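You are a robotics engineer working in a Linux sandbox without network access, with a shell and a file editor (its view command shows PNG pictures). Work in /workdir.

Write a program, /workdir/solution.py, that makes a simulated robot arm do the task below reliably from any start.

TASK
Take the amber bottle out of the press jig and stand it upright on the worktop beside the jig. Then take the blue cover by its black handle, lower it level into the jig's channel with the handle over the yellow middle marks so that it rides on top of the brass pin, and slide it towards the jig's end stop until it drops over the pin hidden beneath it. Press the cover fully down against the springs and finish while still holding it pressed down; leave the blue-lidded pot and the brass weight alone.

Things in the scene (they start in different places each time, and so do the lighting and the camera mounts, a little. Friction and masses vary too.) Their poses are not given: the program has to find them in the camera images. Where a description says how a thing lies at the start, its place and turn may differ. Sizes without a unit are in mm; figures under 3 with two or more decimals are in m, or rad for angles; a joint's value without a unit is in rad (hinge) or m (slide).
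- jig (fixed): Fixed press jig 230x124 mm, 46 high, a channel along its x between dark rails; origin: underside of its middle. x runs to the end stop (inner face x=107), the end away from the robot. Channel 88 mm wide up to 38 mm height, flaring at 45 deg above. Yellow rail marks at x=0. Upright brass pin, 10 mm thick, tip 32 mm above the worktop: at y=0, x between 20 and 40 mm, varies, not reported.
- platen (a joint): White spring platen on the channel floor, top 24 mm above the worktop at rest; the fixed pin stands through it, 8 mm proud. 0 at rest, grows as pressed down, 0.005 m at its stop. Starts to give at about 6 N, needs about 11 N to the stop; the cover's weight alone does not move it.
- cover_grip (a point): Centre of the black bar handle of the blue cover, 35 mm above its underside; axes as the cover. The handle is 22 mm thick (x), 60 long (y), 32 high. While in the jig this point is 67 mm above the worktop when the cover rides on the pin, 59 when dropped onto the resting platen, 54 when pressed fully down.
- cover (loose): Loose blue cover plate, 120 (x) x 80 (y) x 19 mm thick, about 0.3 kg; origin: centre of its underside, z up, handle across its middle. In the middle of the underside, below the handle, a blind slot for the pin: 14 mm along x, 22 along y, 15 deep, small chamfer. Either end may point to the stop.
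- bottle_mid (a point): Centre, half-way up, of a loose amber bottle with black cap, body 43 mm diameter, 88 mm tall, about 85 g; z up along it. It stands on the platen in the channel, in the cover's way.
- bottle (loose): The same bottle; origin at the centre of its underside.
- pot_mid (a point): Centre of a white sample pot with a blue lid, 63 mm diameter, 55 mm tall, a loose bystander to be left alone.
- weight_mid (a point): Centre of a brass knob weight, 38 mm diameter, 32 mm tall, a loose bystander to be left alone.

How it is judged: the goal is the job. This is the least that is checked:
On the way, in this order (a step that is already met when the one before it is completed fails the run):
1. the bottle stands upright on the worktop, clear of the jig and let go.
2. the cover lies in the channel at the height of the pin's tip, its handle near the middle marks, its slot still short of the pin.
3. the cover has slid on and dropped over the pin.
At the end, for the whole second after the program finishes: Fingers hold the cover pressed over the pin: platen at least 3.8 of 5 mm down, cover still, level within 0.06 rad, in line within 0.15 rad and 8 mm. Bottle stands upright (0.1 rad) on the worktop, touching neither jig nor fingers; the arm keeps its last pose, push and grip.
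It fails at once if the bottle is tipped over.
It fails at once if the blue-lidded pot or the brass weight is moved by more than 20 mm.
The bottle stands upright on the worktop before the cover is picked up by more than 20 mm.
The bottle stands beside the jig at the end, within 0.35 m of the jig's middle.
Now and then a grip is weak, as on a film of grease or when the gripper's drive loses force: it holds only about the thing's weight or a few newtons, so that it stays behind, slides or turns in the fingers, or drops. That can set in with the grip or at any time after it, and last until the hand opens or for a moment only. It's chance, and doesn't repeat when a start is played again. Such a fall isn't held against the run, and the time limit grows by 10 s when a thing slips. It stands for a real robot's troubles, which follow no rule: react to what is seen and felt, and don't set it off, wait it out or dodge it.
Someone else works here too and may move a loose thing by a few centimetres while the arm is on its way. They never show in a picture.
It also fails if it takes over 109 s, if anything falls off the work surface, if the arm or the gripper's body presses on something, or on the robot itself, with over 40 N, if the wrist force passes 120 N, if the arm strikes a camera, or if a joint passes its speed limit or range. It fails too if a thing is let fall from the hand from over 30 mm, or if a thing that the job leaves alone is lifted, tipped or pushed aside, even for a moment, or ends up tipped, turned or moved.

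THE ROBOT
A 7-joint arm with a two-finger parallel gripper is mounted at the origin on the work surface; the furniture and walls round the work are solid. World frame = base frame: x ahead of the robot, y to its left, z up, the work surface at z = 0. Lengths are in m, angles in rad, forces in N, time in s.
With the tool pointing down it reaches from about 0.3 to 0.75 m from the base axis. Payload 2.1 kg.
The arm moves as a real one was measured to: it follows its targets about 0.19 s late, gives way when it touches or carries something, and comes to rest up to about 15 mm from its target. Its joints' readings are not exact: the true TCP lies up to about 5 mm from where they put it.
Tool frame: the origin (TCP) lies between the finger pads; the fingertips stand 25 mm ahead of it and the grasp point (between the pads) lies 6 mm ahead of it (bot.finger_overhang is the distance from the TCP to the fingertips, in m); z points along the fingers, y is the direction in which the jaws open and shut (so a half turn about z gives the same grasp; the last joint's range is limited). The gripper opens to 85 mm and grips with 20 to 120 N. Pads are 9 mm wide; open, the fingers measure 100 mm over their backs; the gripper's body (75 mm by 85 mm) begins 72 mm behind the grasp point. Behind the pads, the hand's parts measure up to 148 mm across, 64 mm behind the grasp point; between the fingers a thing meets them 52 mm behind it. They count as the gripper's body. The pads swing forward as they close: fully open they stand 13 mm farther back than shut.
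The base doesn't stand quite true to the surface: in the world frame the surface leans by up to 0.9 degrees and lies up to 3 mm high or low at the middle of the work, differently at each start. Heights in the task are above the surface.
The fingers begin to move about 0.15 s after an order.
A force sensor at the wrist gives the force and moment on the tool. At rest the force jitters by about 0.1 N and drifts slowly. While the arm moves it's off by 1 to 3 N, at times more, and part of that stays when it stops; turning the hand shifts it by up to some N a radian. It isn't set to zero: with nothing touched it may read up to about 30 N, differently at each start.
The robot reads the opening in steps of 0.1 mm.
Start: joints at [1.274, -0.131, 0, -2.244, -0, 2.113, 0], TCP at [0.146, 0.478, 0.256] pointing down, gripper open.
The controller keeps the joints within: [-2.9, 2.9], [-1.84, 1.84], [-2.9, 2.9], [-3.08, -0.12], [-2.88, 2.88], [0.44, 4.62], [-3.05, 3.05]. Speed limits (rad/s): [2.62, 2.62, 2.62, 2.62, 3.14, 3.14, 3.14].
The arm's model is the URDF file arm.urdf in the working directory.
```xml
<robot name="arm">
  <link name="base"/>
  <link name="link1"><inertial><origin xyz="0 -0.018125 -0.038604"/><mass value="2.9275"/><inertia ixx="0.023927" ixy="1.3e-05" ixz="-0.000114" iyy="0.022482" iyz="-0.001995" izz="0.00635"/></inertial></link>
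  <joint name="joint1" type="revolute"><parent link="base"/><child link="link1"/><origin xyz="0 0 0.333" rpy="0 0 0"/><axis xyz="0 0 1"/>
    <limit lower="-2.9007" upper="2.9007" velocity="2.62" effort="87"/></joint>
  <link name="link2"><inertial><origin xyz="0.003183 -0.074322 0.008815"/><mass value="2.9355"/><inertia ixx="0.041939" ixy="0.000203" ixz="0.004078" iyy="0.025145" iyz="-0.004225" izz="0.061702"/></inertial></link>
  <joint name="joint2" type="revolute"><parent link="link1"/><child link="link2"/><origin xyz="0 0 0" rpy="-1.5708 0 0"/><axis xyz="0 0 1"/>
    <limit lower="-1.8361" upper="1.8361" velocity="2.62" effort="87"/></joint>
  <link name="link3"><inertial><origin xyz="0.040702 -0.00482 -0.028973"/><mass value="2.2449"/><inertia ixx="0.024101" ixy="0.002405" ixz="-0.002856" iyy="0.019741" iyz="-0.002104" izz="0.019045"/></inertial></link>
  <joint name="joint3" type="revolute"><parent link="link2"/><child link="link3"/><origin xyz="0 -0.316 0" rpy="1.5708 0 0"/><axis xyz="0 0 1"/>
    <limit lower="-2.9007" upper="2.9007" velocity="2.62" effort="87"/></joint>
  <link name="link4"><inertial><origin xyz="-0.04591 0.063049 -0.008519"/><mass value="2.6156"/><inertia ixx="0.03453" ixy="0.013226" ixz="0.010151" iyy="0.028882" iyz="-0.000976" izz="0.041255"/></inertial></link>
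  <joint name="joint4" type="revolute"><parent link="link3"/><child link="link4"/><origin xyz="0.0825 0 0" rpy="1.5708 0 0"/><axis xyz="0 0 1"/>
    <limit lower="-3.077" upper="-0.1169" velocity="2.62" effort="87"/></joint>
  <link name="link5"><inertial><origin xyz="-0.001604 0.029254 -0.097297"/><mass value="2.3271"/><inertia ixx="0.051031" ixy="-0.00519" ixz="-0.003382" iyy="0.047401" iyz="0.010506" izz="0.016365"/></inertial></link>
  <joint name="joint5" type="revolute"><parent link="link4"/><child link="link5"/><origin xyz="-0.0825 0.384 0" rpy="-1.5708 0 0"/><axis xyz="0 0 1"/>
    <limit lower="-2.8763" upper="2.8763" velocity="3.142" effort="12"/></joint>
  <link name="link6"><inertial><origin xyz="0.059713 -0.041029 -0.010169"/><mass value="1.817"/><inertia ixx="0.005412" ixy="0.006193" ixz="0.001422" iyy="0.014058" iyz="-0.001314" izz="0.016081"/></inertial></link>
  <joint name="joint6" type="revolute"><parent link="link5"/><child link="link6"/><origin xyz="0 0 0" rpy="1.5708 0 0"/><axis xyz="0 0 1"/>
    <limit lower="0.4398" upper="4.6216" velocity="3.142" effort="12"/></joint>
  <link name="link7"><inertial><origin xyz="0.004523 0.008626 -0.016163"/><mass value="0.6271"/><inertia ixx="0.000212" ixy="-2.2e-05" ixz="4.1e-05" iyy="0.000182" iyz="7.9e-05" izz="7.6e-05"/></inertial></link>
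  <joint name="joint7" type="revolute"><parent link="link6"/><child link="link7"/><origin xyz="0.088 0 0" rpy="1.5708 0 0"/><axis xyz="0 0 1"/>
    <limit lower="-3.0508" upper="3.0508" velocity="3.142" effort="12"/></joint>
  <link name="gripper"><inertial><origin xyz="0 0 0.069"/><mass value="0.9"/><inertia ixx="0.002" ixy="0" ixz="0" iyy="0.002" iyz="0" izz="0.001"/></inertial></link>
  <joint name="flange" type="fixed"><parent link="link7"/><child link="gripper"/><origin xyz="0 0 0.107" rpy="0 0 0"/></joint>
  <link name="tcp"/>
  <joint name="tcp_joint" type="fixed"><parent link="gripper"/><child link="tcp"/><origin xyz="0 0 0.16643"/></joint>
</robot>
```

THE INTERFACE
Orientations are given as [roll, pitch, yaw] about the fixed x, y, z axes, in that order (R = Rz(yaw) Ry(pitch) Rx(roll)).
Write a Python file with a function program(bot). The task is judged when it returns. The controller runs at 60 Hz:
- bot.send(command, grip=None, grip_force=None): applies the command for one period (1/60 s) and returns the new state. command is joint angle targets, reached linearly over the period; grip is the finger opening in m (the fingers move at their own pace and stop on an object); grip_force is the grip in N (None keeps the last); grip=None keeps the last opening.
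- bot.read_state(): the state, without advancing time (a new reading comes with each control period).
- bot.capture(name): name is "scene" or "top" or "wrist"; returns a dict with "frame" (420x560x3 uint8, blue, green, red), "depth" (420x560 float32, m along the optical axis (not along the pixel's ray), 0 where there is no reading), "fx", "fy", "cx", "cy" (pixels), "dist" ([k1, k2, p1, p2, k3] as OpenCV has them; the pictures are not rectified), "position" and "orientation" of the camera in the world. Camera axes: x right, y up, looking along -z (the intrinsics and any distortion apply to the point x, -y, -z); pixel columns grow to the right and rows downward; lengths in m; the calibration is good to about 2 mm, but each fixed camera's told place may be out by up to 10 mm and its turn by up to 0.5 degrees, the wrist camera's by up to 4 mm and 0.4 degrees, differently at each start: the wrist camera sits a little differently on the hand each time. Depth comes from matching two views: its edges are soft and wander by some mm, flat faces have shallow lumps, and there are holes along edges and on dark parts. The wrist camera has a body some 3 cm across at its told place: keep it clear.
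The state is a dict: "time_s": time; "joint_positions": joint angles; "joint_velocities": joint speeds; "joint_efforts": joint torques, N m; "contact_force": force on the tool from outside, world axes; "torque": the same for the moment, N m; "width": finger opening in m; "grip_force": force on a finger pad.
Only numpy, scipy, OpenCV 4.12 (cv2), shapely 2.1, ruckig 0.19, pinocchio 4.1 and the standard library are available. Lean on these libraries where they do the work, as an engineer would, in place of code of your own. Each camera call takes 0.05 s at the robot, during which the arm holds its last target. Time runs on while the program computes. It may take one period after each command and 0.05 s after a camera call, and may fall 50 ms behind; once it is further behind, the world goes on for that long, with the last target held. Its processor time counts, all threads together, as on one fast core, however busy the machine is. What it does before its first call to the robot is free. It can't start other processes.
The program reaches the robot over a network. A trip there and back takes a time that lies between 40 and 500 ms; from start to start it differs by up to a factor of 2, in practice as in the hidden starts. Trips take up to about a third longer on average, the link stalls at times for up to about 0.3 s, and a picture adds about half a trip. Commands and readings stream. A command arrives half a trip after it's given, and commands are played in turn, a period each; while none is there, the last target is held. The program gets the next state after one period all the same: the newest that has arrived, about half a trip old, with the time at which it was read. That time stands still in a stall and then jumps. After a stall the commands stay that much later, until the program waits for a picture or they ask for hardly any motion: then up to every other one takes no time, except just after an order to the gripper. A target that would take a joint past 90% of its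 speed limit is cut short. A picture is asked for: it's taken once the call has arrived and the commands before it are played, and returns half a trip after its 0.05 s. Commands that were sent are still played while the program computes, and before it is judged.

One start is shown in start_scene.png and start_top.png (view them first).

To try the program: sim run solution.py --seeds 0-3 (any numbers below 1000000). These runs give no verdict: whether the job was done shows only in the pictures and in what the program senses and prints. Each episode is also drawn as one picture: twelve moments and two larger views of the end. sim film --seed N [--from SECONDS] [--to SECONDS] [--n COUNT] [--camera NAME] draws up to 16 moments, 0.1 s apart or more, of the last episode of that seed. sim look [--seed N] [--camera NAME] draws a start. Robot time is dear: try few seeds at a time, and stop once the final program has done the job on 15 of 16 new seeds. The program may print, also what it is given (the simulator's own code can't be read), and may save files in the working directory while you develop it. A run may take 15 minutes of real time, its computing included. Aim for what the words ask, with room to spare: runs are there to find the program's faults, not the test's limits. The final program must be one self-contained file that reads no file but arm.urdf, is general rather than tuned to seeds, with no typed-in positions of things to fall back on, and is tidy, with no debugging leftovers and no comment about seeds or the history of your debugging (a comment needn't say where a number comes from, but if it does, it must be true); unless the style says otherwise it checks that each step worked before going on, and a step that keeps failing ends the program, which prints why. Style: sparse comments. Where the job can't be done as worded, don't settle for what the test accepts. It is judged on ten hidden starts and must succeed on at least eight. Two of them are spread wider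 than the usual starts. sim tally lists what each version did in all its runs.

View /workdir/start_scene.png

View /workdir/start_top.png

```bash
cd /workdir; ls -la; sim --help; sim run --help; sim look --help; sim film --help; nproc; python3 -V; python3 -c "import matplotlib"
```

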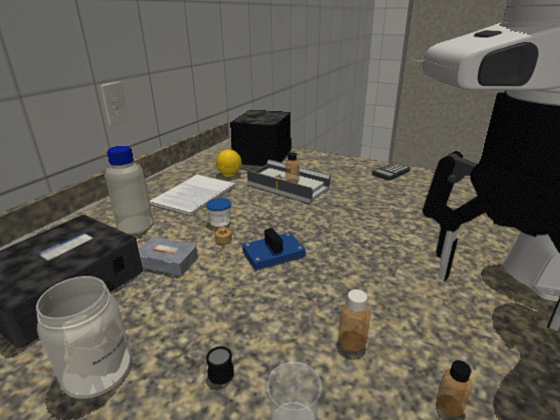

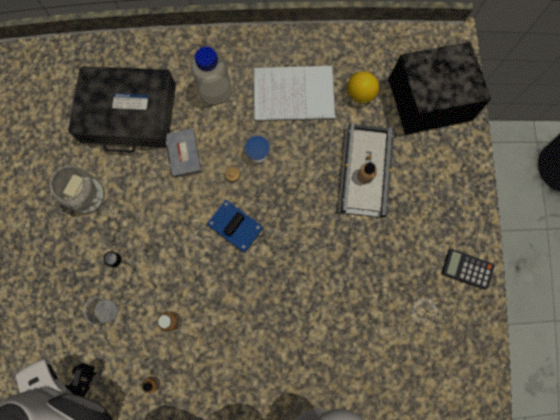

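```text
total 796
drwxr-xr-x  3 agent agent   4096 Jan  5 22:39 .
drwxr-xr-x 23 root  root    4096 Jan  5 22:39 ..
-rw-r--r--  1 agent agent   3549 Jan  1  1970 arm.urdf
drwxr-xr-x  2 agent agent   4096 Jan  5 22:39 pics
-rw-r--r--  1 agent agent 385138 Jan  1  1970 start_scene.png
-rw-r--r--  1 agent agent 408018 Jan  1  1970 start_top.png
usage: sim [-h] {run,look,film,tally} ...

positional arguments:
  {run,look,film,tally}

options:
  -h, --help            show this help message and exit
usage: sim run [-h] [--seeds SEEDS] [--film] program

positional arguments:
  program

options:
  -h, --help     show this help message and exit
  --seeds SEEDS
  --film
usage: sim look [-h] [--seed SEED] [--camera CAMERA]

options:
  -h, --help       show this help message and exit
  --seed SEED
  --camera CAMERA
usage: sim film [-h] [--seed SEED] [--from START] [--to STOP] [--n N]
                [--camera CAMERA]

options:
  -h, --help       show this help message and exit
  --seed SEED
  --from START
  --to STOP
  --n N
  --camera CAMERA
4
Python 3.13.15
Traceback (most recent call last):
  File "<string>", line 1, in <module>
    import matplotlib
ModuleNotFoundError: No module named 'matplotlib'
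```

```bash
cd /workdir; for s in 1 2 3 4 5 6; do sim look --seed $s --camera top; done; sim look --seed 1 --camera wrist; sim look --seed 1; ls pics; sim tally
```

```text
picture: /workdir/pics/look_1.png
picture: /workdir/pics/look_2.png
picture: /workdir/pics/look_3.png
picture: /workdir/pics/look_4.png
picture: /workdir/pics/look_5.png
picture: /workdir/pics/look_6.png
picture: /workdir/pics/look_7.png
picture: /workdir/pics/look_8.png
look_1.png
look_2.png
look_3.png
look_4.png
look_5.png
look_6.png
look_7.png
look_8.png
no runs yet
```

```bash
cd /workdir; python3 -c "
import cv2,numpy as np
im=[cv2.imread(f'pics/look_{i}.png') for i in range(1,9)]
print([i.shape for i in im])
im=[cv2.resize(i,(560,420)) for i in im]+[np.zeros((420,560,3),np.uint8)]
cv2.imwrite('m.png',np.vstack([np.hstack(im[i:i+3]) for i in (0,3,6)]))"
```

View /workdir/m.png

```text
[(420, 560, 3), (420, 560, 3), (420, 560, 3), (420, 560, 3), (420, 560, 3), (420, 560, 3), (420, 560, 3), (420, 560, 3)]
```

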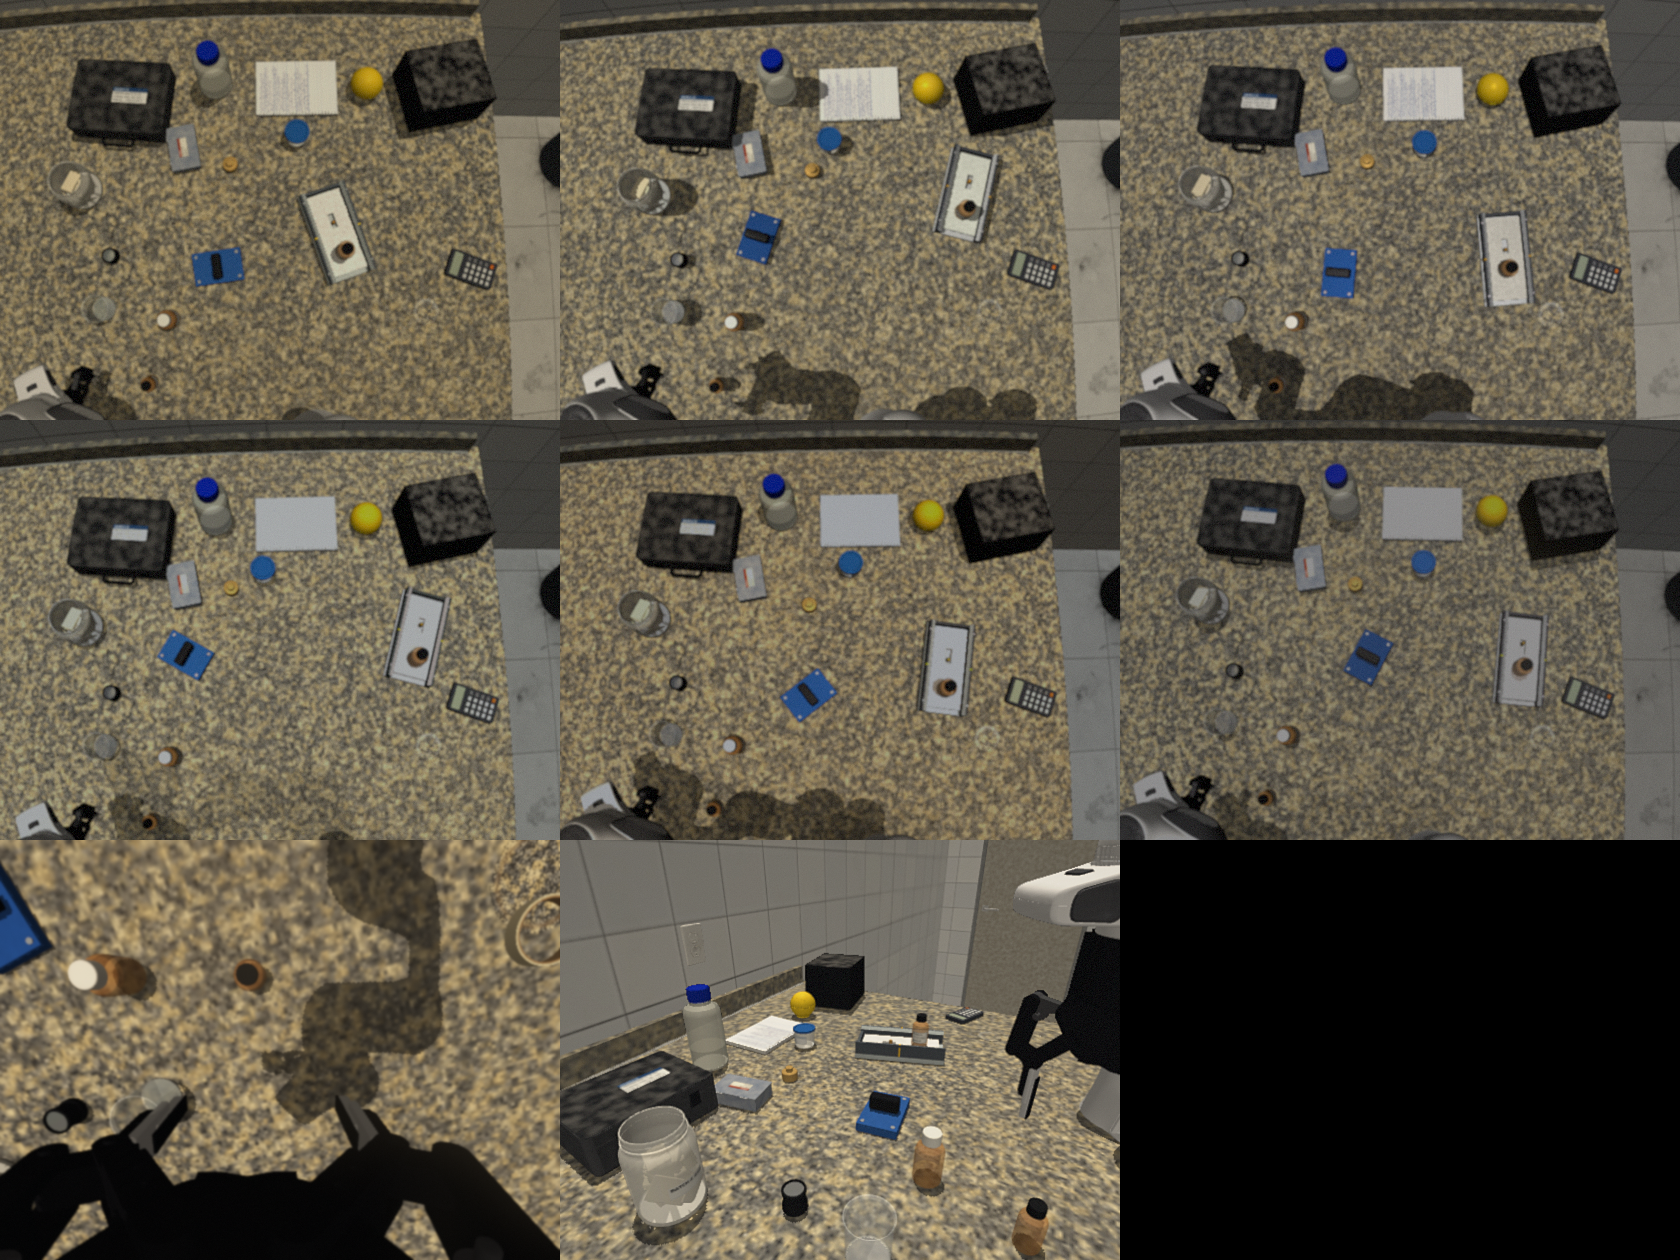

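```bash
cd /workdir; mkdir -p data; cat > probe0.py <<'E'
import pickle,time,os,numpy as np
def program(bot):
    s=bot.read_state(); print(s, bot.finger_overhang, [a for a in dir(bot) if a[0]!='_'])
    d={'s':s}
    for n in ('top','scene','wrist'):
        d[n]=bot.capture(n); print(n,bot.read_state()['time_s'],{k:v for k,v in d[n].items() if k not in('frame','depth')})
    pickle.dump(d,open('data/start_%d.pkl'%time.time_ns(),'wb'))
E
sim run probe0.py --seeds 0-7 | cut -c1-700; ls data
```

```text
seed 0: ran (2.21 s)
  peaks (forces smoothed over 0.04 s; joint_speed as a share of its limit): {'wrist_N': 0.03, 'joint_speed': 0.0}
  printed:
    {'time_s': 0.0, 'joint_positions': array([ 1.27397833e+00, -1.31962577e-01, -1.85284712e-04, -2.24277511e+00,
           -1.22344508e-07,  2.11263230e+00,  2.75125668e-05]), 'joint_velocities': array([-0.00081964, -0.00068155, -0.00069656, -0.00040448,  0.00039422,
            0.00136889,  0.0001533 ]), 'joint_efforts': array([ -0.11244084, -26.2859165 ,  -0.15827055,  22.89852227,
             0.67391289,   2.32252619,   0.02816789]), 'contact_force': array([  4.38199177,   8.35878142, -13.99691366]), 'torque': array([ 0.20519102, -0.2672763 , -0.09827929]), 'grip_force': 0.0, 'width': 0.08540400000000001} 0.025 ['PlanningError', 'capture', 'finger_overhang', 'read_state', 'send']
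    top 0.2 {'fx': 550.5037627246121, 'fy': 550.5037627246121, 'cx': 280.7767652372234, 'cy': 209.53841662916292, 'dist': array([-0.19074606,  0.        ,  0.        ,  0.        ,  0.        ]), 'position': array([0.33701294, 0.09103748, 1.36633799]), 'orientation': array([ 0.18629815,  0.00626456, -1.5710574 ])}
    scene 0.5333 {'fx': 370.80644289158414, 'fy': 370.80644289158414, 'cx': 283.2357844627306, 'cy': 205.22787352727323, 'dist': array([-0.01192295,  0.        ,  0.        ,  0.        ,  0.        ]), 'position': array([0.18257346, 0.78127213, 0.46789579]), 'orientation': array([ 1.10853549,  0.02547446, -2.68608539])}
    wrist 0.825 {'fx': 292.2904827172025, 'fy': 292.2904827172025, 'cx': 277.5870193905682, 'cy': 212.44667434699522, 'dist': array([0.00207798, 0.        , 0.        , 0.        , 0.        ]), 'position': array([0.12065142, 0.41759027, 0.40282503]), 'orientation': array([-2.38090055e-01,  1.37338906e-03,  2.84386420e+00])}
seed 1: ran (2.34 s)
  peaks (forces smoothed over 0.04 s; joint_speed as a share of its limit): {'wrist_N': 0.03, 'joint_speed': 0.0}
  printed:
    {'time_s': 0.0, 'joint_positions': array([ 1.27399937e+00, -1.31937434e-01, -1.21400323e-04, -2.24279385e+00,
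            4.78798963e-06,  2.11268128e+00, -7.36070628e-06]), 'joint_velocities': array([-0.00075016,  0.0002459 ,  0.00074267,  0.00091154,  0.0003829 ,
            0.00055392,  0.00034386]), 'joint_efforts': array([ -0.35841279, -25.88311402,  -0.41760376,  23.07656652,
             0.73582297,   2.37520921,   0.02804304]), 'contact_force': array([ 1.22724326, -8.0138784 , -3.61051323]), 'torque': array([-0.08572811,  0.01526769, -0.0884224 ]), 'grip_force': 0.0, 'width': 0.08540400000000001} 0.025 ['PlanningError', 'capture', 'finger_overhang', 'read_state', 'send']
    top 0.2333 {'fx': 550.5037627246121, 'fy': 550.5037627246121, 'cx': 280.7767652372234, 'cy': 209.53841662916292, 'dist': array([-0.19074606,  0.        ,  0.        ,  0.        ,  0.        ]), 'position': array([0.34834273, 0.09437828, 1.35853906]), 'orientation': array([ 0.15003517, -0.00207945, -1.58970183])}
    scene 0.5917 {'fx': 370.80644289158414, 'fy': 370.80644289158414, 'cx': 283.2357844627306, 'cy': 205.22787352727323, 'dist': array([-0.01192295,  0.        ,  0.        ,  0.        ,  0.        ]), 'position': array([0.20606601, 0.80508441, 0.46192877]), 'orientation': array([ 1.10449933, -0.00579959, -2.63708446])}
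    wrist 0.9333 {'fx': 292.2904827172025, 'fy': 292.2904827172025, 'cx': 277.5870193905682, 'cy': 212.44667434699522, 'dist': array([0.00207798, 0.        , 0.        , 0.        , 0.        ]), 'position': array([0.12061502, 0.41760113, 0.40282146]), 'orientation': array([-2.38081957e-01,  1.38511533e-03,  2.84395575e+00])}
seed 2: ran (2.36 s)
  peaks (forces smoothed over 0.04 s; joint_speed as a share of its limit): {'wrist_N': 0.03, 'joint_speed': 0.0}
  printed:
    {'time_s': 0.0, 'joint_positions': array([ 1.27401768e+00, -1.31947688e-01, -2.21463795e-04, -2.24277584e+00,
           -1.42281641e-05,  2.11269068e+00,  4.53479772e-06]), 'joint_velocities': array([ 5.99961557e-04, -1.47793085e-06,  4.65100307e-05, -9.66281241e-04,
            3.49035603e-04,  2.44059357e-04,  2.54659935e-04]), 'joint_efforts': array([ -0.05145862, -26.3557928 ,  -0.15700588,  22.87510253,
             0.69278758,   2.32121022,  -0.0468153 ]), 'contact_force': array([ -0.32819708,  -3.01661732, -12.02380409]), 'torque': array([ 0.09883612,  0.17410261, -0.04840827]), 'grip_force': 0.0, 'width': 0.08540400000000001} 0.025 ['PlanningError', 'capture', 'finger_overhang', 'read_state', 'send']
    top 0.275 {'fx': 550.5037627246121, 'fy': 550.5037627246121, 'cx': 280.7767652372234, 'cy': 209.53841662916292, 'dist': array([-0.19074606,  0.        ,  0.        ,  0.        ,  0.        ]), 'position': array([0.3176015 , 0.06937554, 1.38784651]), 'orientation': array([ 0.18597043,  0.01964403, -1.60039091])}
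    scene 0.6083 {'fx': 370.80644289158414, 'fy': 370.80644289158414, 'cx': 283.2357844627306, 'cy': 205.22787352727323, 'dist': array([-0.01192295,  0.        ,  0.        ,  0.        ,  0.        ]), 'position': array([0.17527305, 0.78322107, 0.46957882]), 'orientation': array([ 1.09628944,  0.00593072, -2.65117083])}
    wrist 0.9167 {'fx': 292.2904827172025, 'fy': 292.2904827172025, 'cx': 277.5870193905682, 'cy': 212.44667434699522, 'dist': array([0.00207798, 0.        , 0.        , 0.        , 0.        ]), 'position': array([0.12066641, 0.41758801, 0.40282897]), 'orientation': array([-2.38090956e-01,  1.37049845e-03,  2.84383985e+00])}
seed 3: ran (2.33 s)
  peaks (forces smoothed over 0.04 s; joint_speed as a share of its limit): {'wrist_N': 0.03, 'joint_speed': 0.0}
  printed:
    {'time_s': 0.0, 'joint_positions': array([ 1.27398467e+00, -1.31950768e-01, -3.71328506e-04, -2.24277981e+00,
            2.86209083e-05,  2.11266858e+00,  1.00685929e-05]), 'joint_velocities': array([ 0.00014571,  0.00050784, -0.00018241, -0.00021726, -0.0001318 ,
           -0.00062257, -0.00034615]), 'joint_efforts': array([  0.38984152, -26.2645267 ,   0.30062697,  22.82882338,
             0.69887771,   2.36554581,   0.03852291]), 'contact_force': array([3.95913585, 0.02181211, 0.44343106]), 'torque': array([-9.70358383e-05, -5.73964623e-02, -3.59587197e-02]), 'grip_force': 0.0, 'width': 0.08540400000000001} 0.025 ['PlanningError', 'capture', 'finger_overhang', 'read_state', 'send']
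    top 0.2417 {'fx': 550.5037627246121, 'fy': 550.5037627246121, 'cx': 280.7767652372234, 'cy': 209.53841662916292, 'dist': array([-0.19074606,  0.        ,  0.        ,  0.        ,  0.        ]), 'position': array([0.31549779, 0.0776883 , 1.37725898]), 'orientation': array([ 0.18422848,  0.00710715, -1.58290304])}
    scene 0.575 {'fx': 370.80644289158414, 'fy': 370.80644289158414, 'cx': 283.2357844627306, 'cy': 205.22787352727323, 'dist': array([-0.01192295,  0.        ,  0.        ,  0.        ,  0.        ]), 'position': array([0.18043275, 0.79864697, 0.46346355]), 'orientation': array([ 1.11965312, -0.0052618 , -2.63862181])}
    wrist 0.9333 {'fx': 292.2904827172025, 'fy': 292.2904827172025, 'cx': 277.5870193905682, 'cy': 212.44667434699522, 'dist': array([0.00207798, 0.        , 0.        , 0.        , 0.        ]), 'position': array([0.12072543, 0.41756836, 0.4028259 ]), 'orientation': array([-2.38089442e-01,  1.35294608e-03,  2.84369246e+00])}
seed 4: ran (2.02 s)
  peaks (forces smoothed over 0.04 s; joint_speed as a share of its limit): {'wrist_N': 0.04, 'joint_speed': 0.0}
  printed:
    {'time_s': 0.0, 'joint_positions': array([ 1.27400244e+00, -1.31936492e-01, -1.51504310e-04, -2.24276636e+00,
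            8.44962505e-06,  2.11267068e+00, -2.81903529e-05]), 'joint_velocities': array([-2.15271776e-04, -5.46269600e-04, -2.75283194e-04,  3.32254356e-04,
            3.17328550e-04, -1.47838680e-04,  2.67402062e-05]), 'joint_efforts': array([ -0.2352212 , -25.98495515,  -0.3861767 ,  23.01267613,
             0.66238477,   2.44574322,  -0.06300966]), 'contact_force': array([-9.89618769, -0.86202077, -2.97371877]), 'torque': array([ 0.02027795,  0.30146733, -0.09584649]), 'grip_force': 0.0, 'width': 0.08540400000000001} 0.025 ['PlanningError', 'capture', 'finger_overhang', 'read_state', 'send']
    top 0.2 {'fx': 550.5037627246121, 'fy': 550.5037627246121, 'cx': 280.7767652372234, 'cy': 209.53841662916292, 'dist': array([-0.19074606,  0.        ,  0.        ,  0.        ,  0.        ]), 'position': array([0.34641631, 0.0944694 , 1.35565814]), 'orientation': array([ 0.17985185, -0.00550863, -1.60587661])}
    scene 0.4333 {'fx': 370.80644289158414, 'fy': 370.80644289158414, 'cx': 283.2357844627306, 'cy': 205.22787352727323, 'dist': array([-0.01192295,  0.        ,  0.        ,  0.        ,  0.        ]), 'position': array([0.19771403, 0.81154131, 0.48769791]), 'orientation': array([ 1.09591275, -0.0183663 , -2.65128264])}
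    wrist 0.6667 {'fx': 292.2904827172025, 'fy': 292.2904827172025, 'cx': 277.5870193905682, 'cy': 212.44667434699522, 'dist': array([0.00207798, 0.        , 0.        , 0.        , 0.        ]), 'position': array([0.12063139, 0.41759561, 0.40282133]), 'orientation': array([-2.38081552e-01,  1.38040290e-03,  2.84391828e+00])}
seed 5: ran (2.17 s)
  peaks (forces smoothed over 0.04 s; joint_speed as a share of its limit): {'wrist_N': 0.03, 'joint_speed': 0.0}
  printed:
    {'time_s': 0.0, 'joint_positions': array([ 1.27400469e+00, -1.31966889e-01, -1.96780866e-04, -2.24280392e+00,
            1.16257187e-05,  2.11264322e+00, -3.36778304e-05]), 'joint_velocities': array([-3.75686819e-04, -8.00395768e-04,  3.14958235e-04,  7.58548942e-05,
            5.26753151e-04, -1.17926728e-03, -4.92131684e-04]), 'joint_efforts': array([ -0.09365701, -26.468789  ,  -0.19160856,  22.76748976,
             0.64465437,   2.30088228,   0.05680542]), 'contact_force': array([ 1.88638527, -9.82200096, -1.93003926]), 'torque': array([-0.57882099, -0.18793202,  0.41312982]), 'grip_force': 0.0, 'width': 0.08540400000000001} 0.025 ['PlanningError', 'capture', 'finger_overhang', 'read_state', 'send']
    top 0.1167 {'fx': 550.5037627246121, 'fy': 550.5037627246121, 'cx': 280.7767652372234, 'cy': 209.53841662916292, 'dist': array([-0.19074606,  0.        ,  0.        ,  0.        ,  0.        ]), 'position': array([0.31055901, 0.07254335, 1.38104509]), 'orientation': array([ 0.19417932,  0.0123307 , -1.59309686])}
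    scene 0.5333 {'fx': 370.80644289158414, 'fy': 370.80644289158414, 'cx': 283.2357844627306, 'cy': 205.22787352727323, 'dist': array([-0.01192295,  0.        ,  0.        ,  0.        ,  0.        ]), 'position': array([0.19139127, 0.80937538, 0.46750544]), 'orientation': array([ 1.13904833,  0.01518444, -2.63368257])}
    wrist 0.7917 {'fx': 292.2904827172025, 'fy': 292.2904827172025, 'cx': 277.5870193905682, 'cy': 212.44667434699522, 'dist': array([0.00207798, 0.        , 0.        , 0.        , 0.        ]), 'position': array([0.12064909, 0.41759321, 0.40282877]), 'orientation': array([-2.38091332e-01,  1.37503428e-03,  2.84387656e+00])}
seed 6: ran (2.13 s)
  peaks (forces smoothed over 0.04 s; joint_speed as a share of its limit): {'wrist_N': 0.06, 'joint_speed': 0.0}
  printed:
    {'time_s': 0.0, 'joint_positions': array([ 1.27398002e+00, -1.31960802e-01, -1.26522924e-04, -2.24278709e+00,
           -2.01439448e-05,  2.11269215e+00, -3.04106402e-06]), 'joint_velocities': array([-8.33444882e-05, -1.55231221e-05,  1.54191659e-05,  2.56784746e-04,
            4.57917562e-04, -4.66525886e-04,  1.02156257e-04]), 'joint_efforts': array([-2.64516429e-01, -2.59893534e+01, -4.23296258e-01,  2.29772761e+01,
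            6.15831173e-01,  2.38076485e+00, -2.00900795e-02]), 'contact_force': array([-4.33709092, 11.14357392,  1.23524014]), 'torque': array([0.30053398, 0.10653244, 0.09560377]), 'grip_force': 0.0, 'width': 0.08540400000000001} 0.025 ['PlanningError', 'capture', 'finger_overhang', 'read_state', 'send']
    top 0.175 {'fx': 550.5037627246121, 'fy': 550.5037627246121, 'cx': 280.7767652372234, 'cy': 209.53841662916292, 'dist': array([-0.19074606,  0.        ,  0.        ,  0.        ,  0.        ]), 'position': array([0.33102781, 0.06900255, 1.39062555]), 'orientation': array([ 1.69098733e-01,  1.47304589e-03, -1.54564863e+00])}
    scene 0.475 {'fx': 370.80644289158414, 'fy': 370.80644289158414, 'cx': 283.2357844627306, 'cy': 205.22787352727323, 'dist': array([-0.01192295,  0.        ,  0.        ,  0.        ,  0.        ]), 'position': array([0.20635345, 0.81512005, 0.49226759]), 'orientation': array([ 1.11082186,  0.01406331, -2.66524735])}
    wrist 0.7417 {'fx': 292.2904827172025, 'fy': 292.2904827172025, 'cx': 277.5870193905682, 'cy': 212.44667434699522, 'dist': array([0.00207798, 0.        , 0.        , 0.        , 0.        ]), 'position': array([0.12061733, 0.41760019, 0.40282256]), 'orientation': array([-2.38085164e-01,  1.38423554e-03,  2.84394919e+00])}
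seed 7: ran (1.97 s)
  peaks (forces smoothed over 0.04 s; joint_speed as a share of its limit): {'wrist_N': 0.03, 'joint_speed': 0.0}
  printed:
    {'time_s': 0.0, 'joint_positions': array([ 1.27397807e+00, -1.31949375e-01, -2.73693173e-04, -2.24281065e+00,
            8.69131308e-06,  2.11264753e+00, -3.95098445e-06]), 'joint_velocities': array([ 0.00011912,  0.00019583,  0.00061905, -0.00066112,  0.00015158,
            0.00041067, -0.00014987]), 'joint_efforts': array([  0.19513297, -26.48269949,  -0.08045721,  22.92793618,
             0.65515865,   2.23587066,   0.03240634]), 'contact_force': array([ 2.34595223, -7.82252399,  0.8586571 ]), 'torque': array([-0.17611535, -0.04407043,  0.0266241 ]), 'grip_force': 0.0, 'width': 0.08540400000000001} 0.025 ['PlanningError', 'capture', 'finger_overhang', 'read_state', 'send']
    top 0.15 {'fx': 550.5037627246121, 'fy': 550.5037627246121, 'cx': 280.7767652372234, 'cy': 209.53841662916292, 'dist': array([-0.19074606,  0.        ,  0.        ,  0.        ,  0.        ]), 'position': array([0.32228656, 0.08358792, 1.35339742]), 'orientation': array([ 0.18092848, -0.01257278, -1.58473119])}
    scene 0.3917 {'fx': 370.80644289158414, 'fy': 370.80644289158414, 'cx': 283.2357844627306, 'cy': 205.22787352727323, 'dist': array([-0.01192295,  0.        ,  0.        ,  0.        ,  0.        ]), 'position': array([0.16423306, 0.78954832, 0.46092298]), 'orientation': array([ 1.14505866,  0.02224224, -2.63780124])}
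    wrist 0.6 {'fx': 292.2904827172025, 'fy': 292.2904827172025, 'cx': 277.5870193905682, 'cy': 212.44667434699522, 'dist': array([0.00207798, 0.        , 0.        , 0.        , 0.        ]), 'position': array([0.12068336, 0.41757809, 0.40282847]), 'orientation': array([-2.38091384e-01,  1.36538383e-03,  2.84379884e+00])}
8 run
start_1799214924297035548.pkl
start_1799214924418356635.pkl
start_1799214924494464369.pkl
start_1799214925009457888.pkl
start_1799214930474714047.pkl
start_1799214930537395472.pkl
start_1799214930564968361.pkl
start_1799214932345548655.pkl
```

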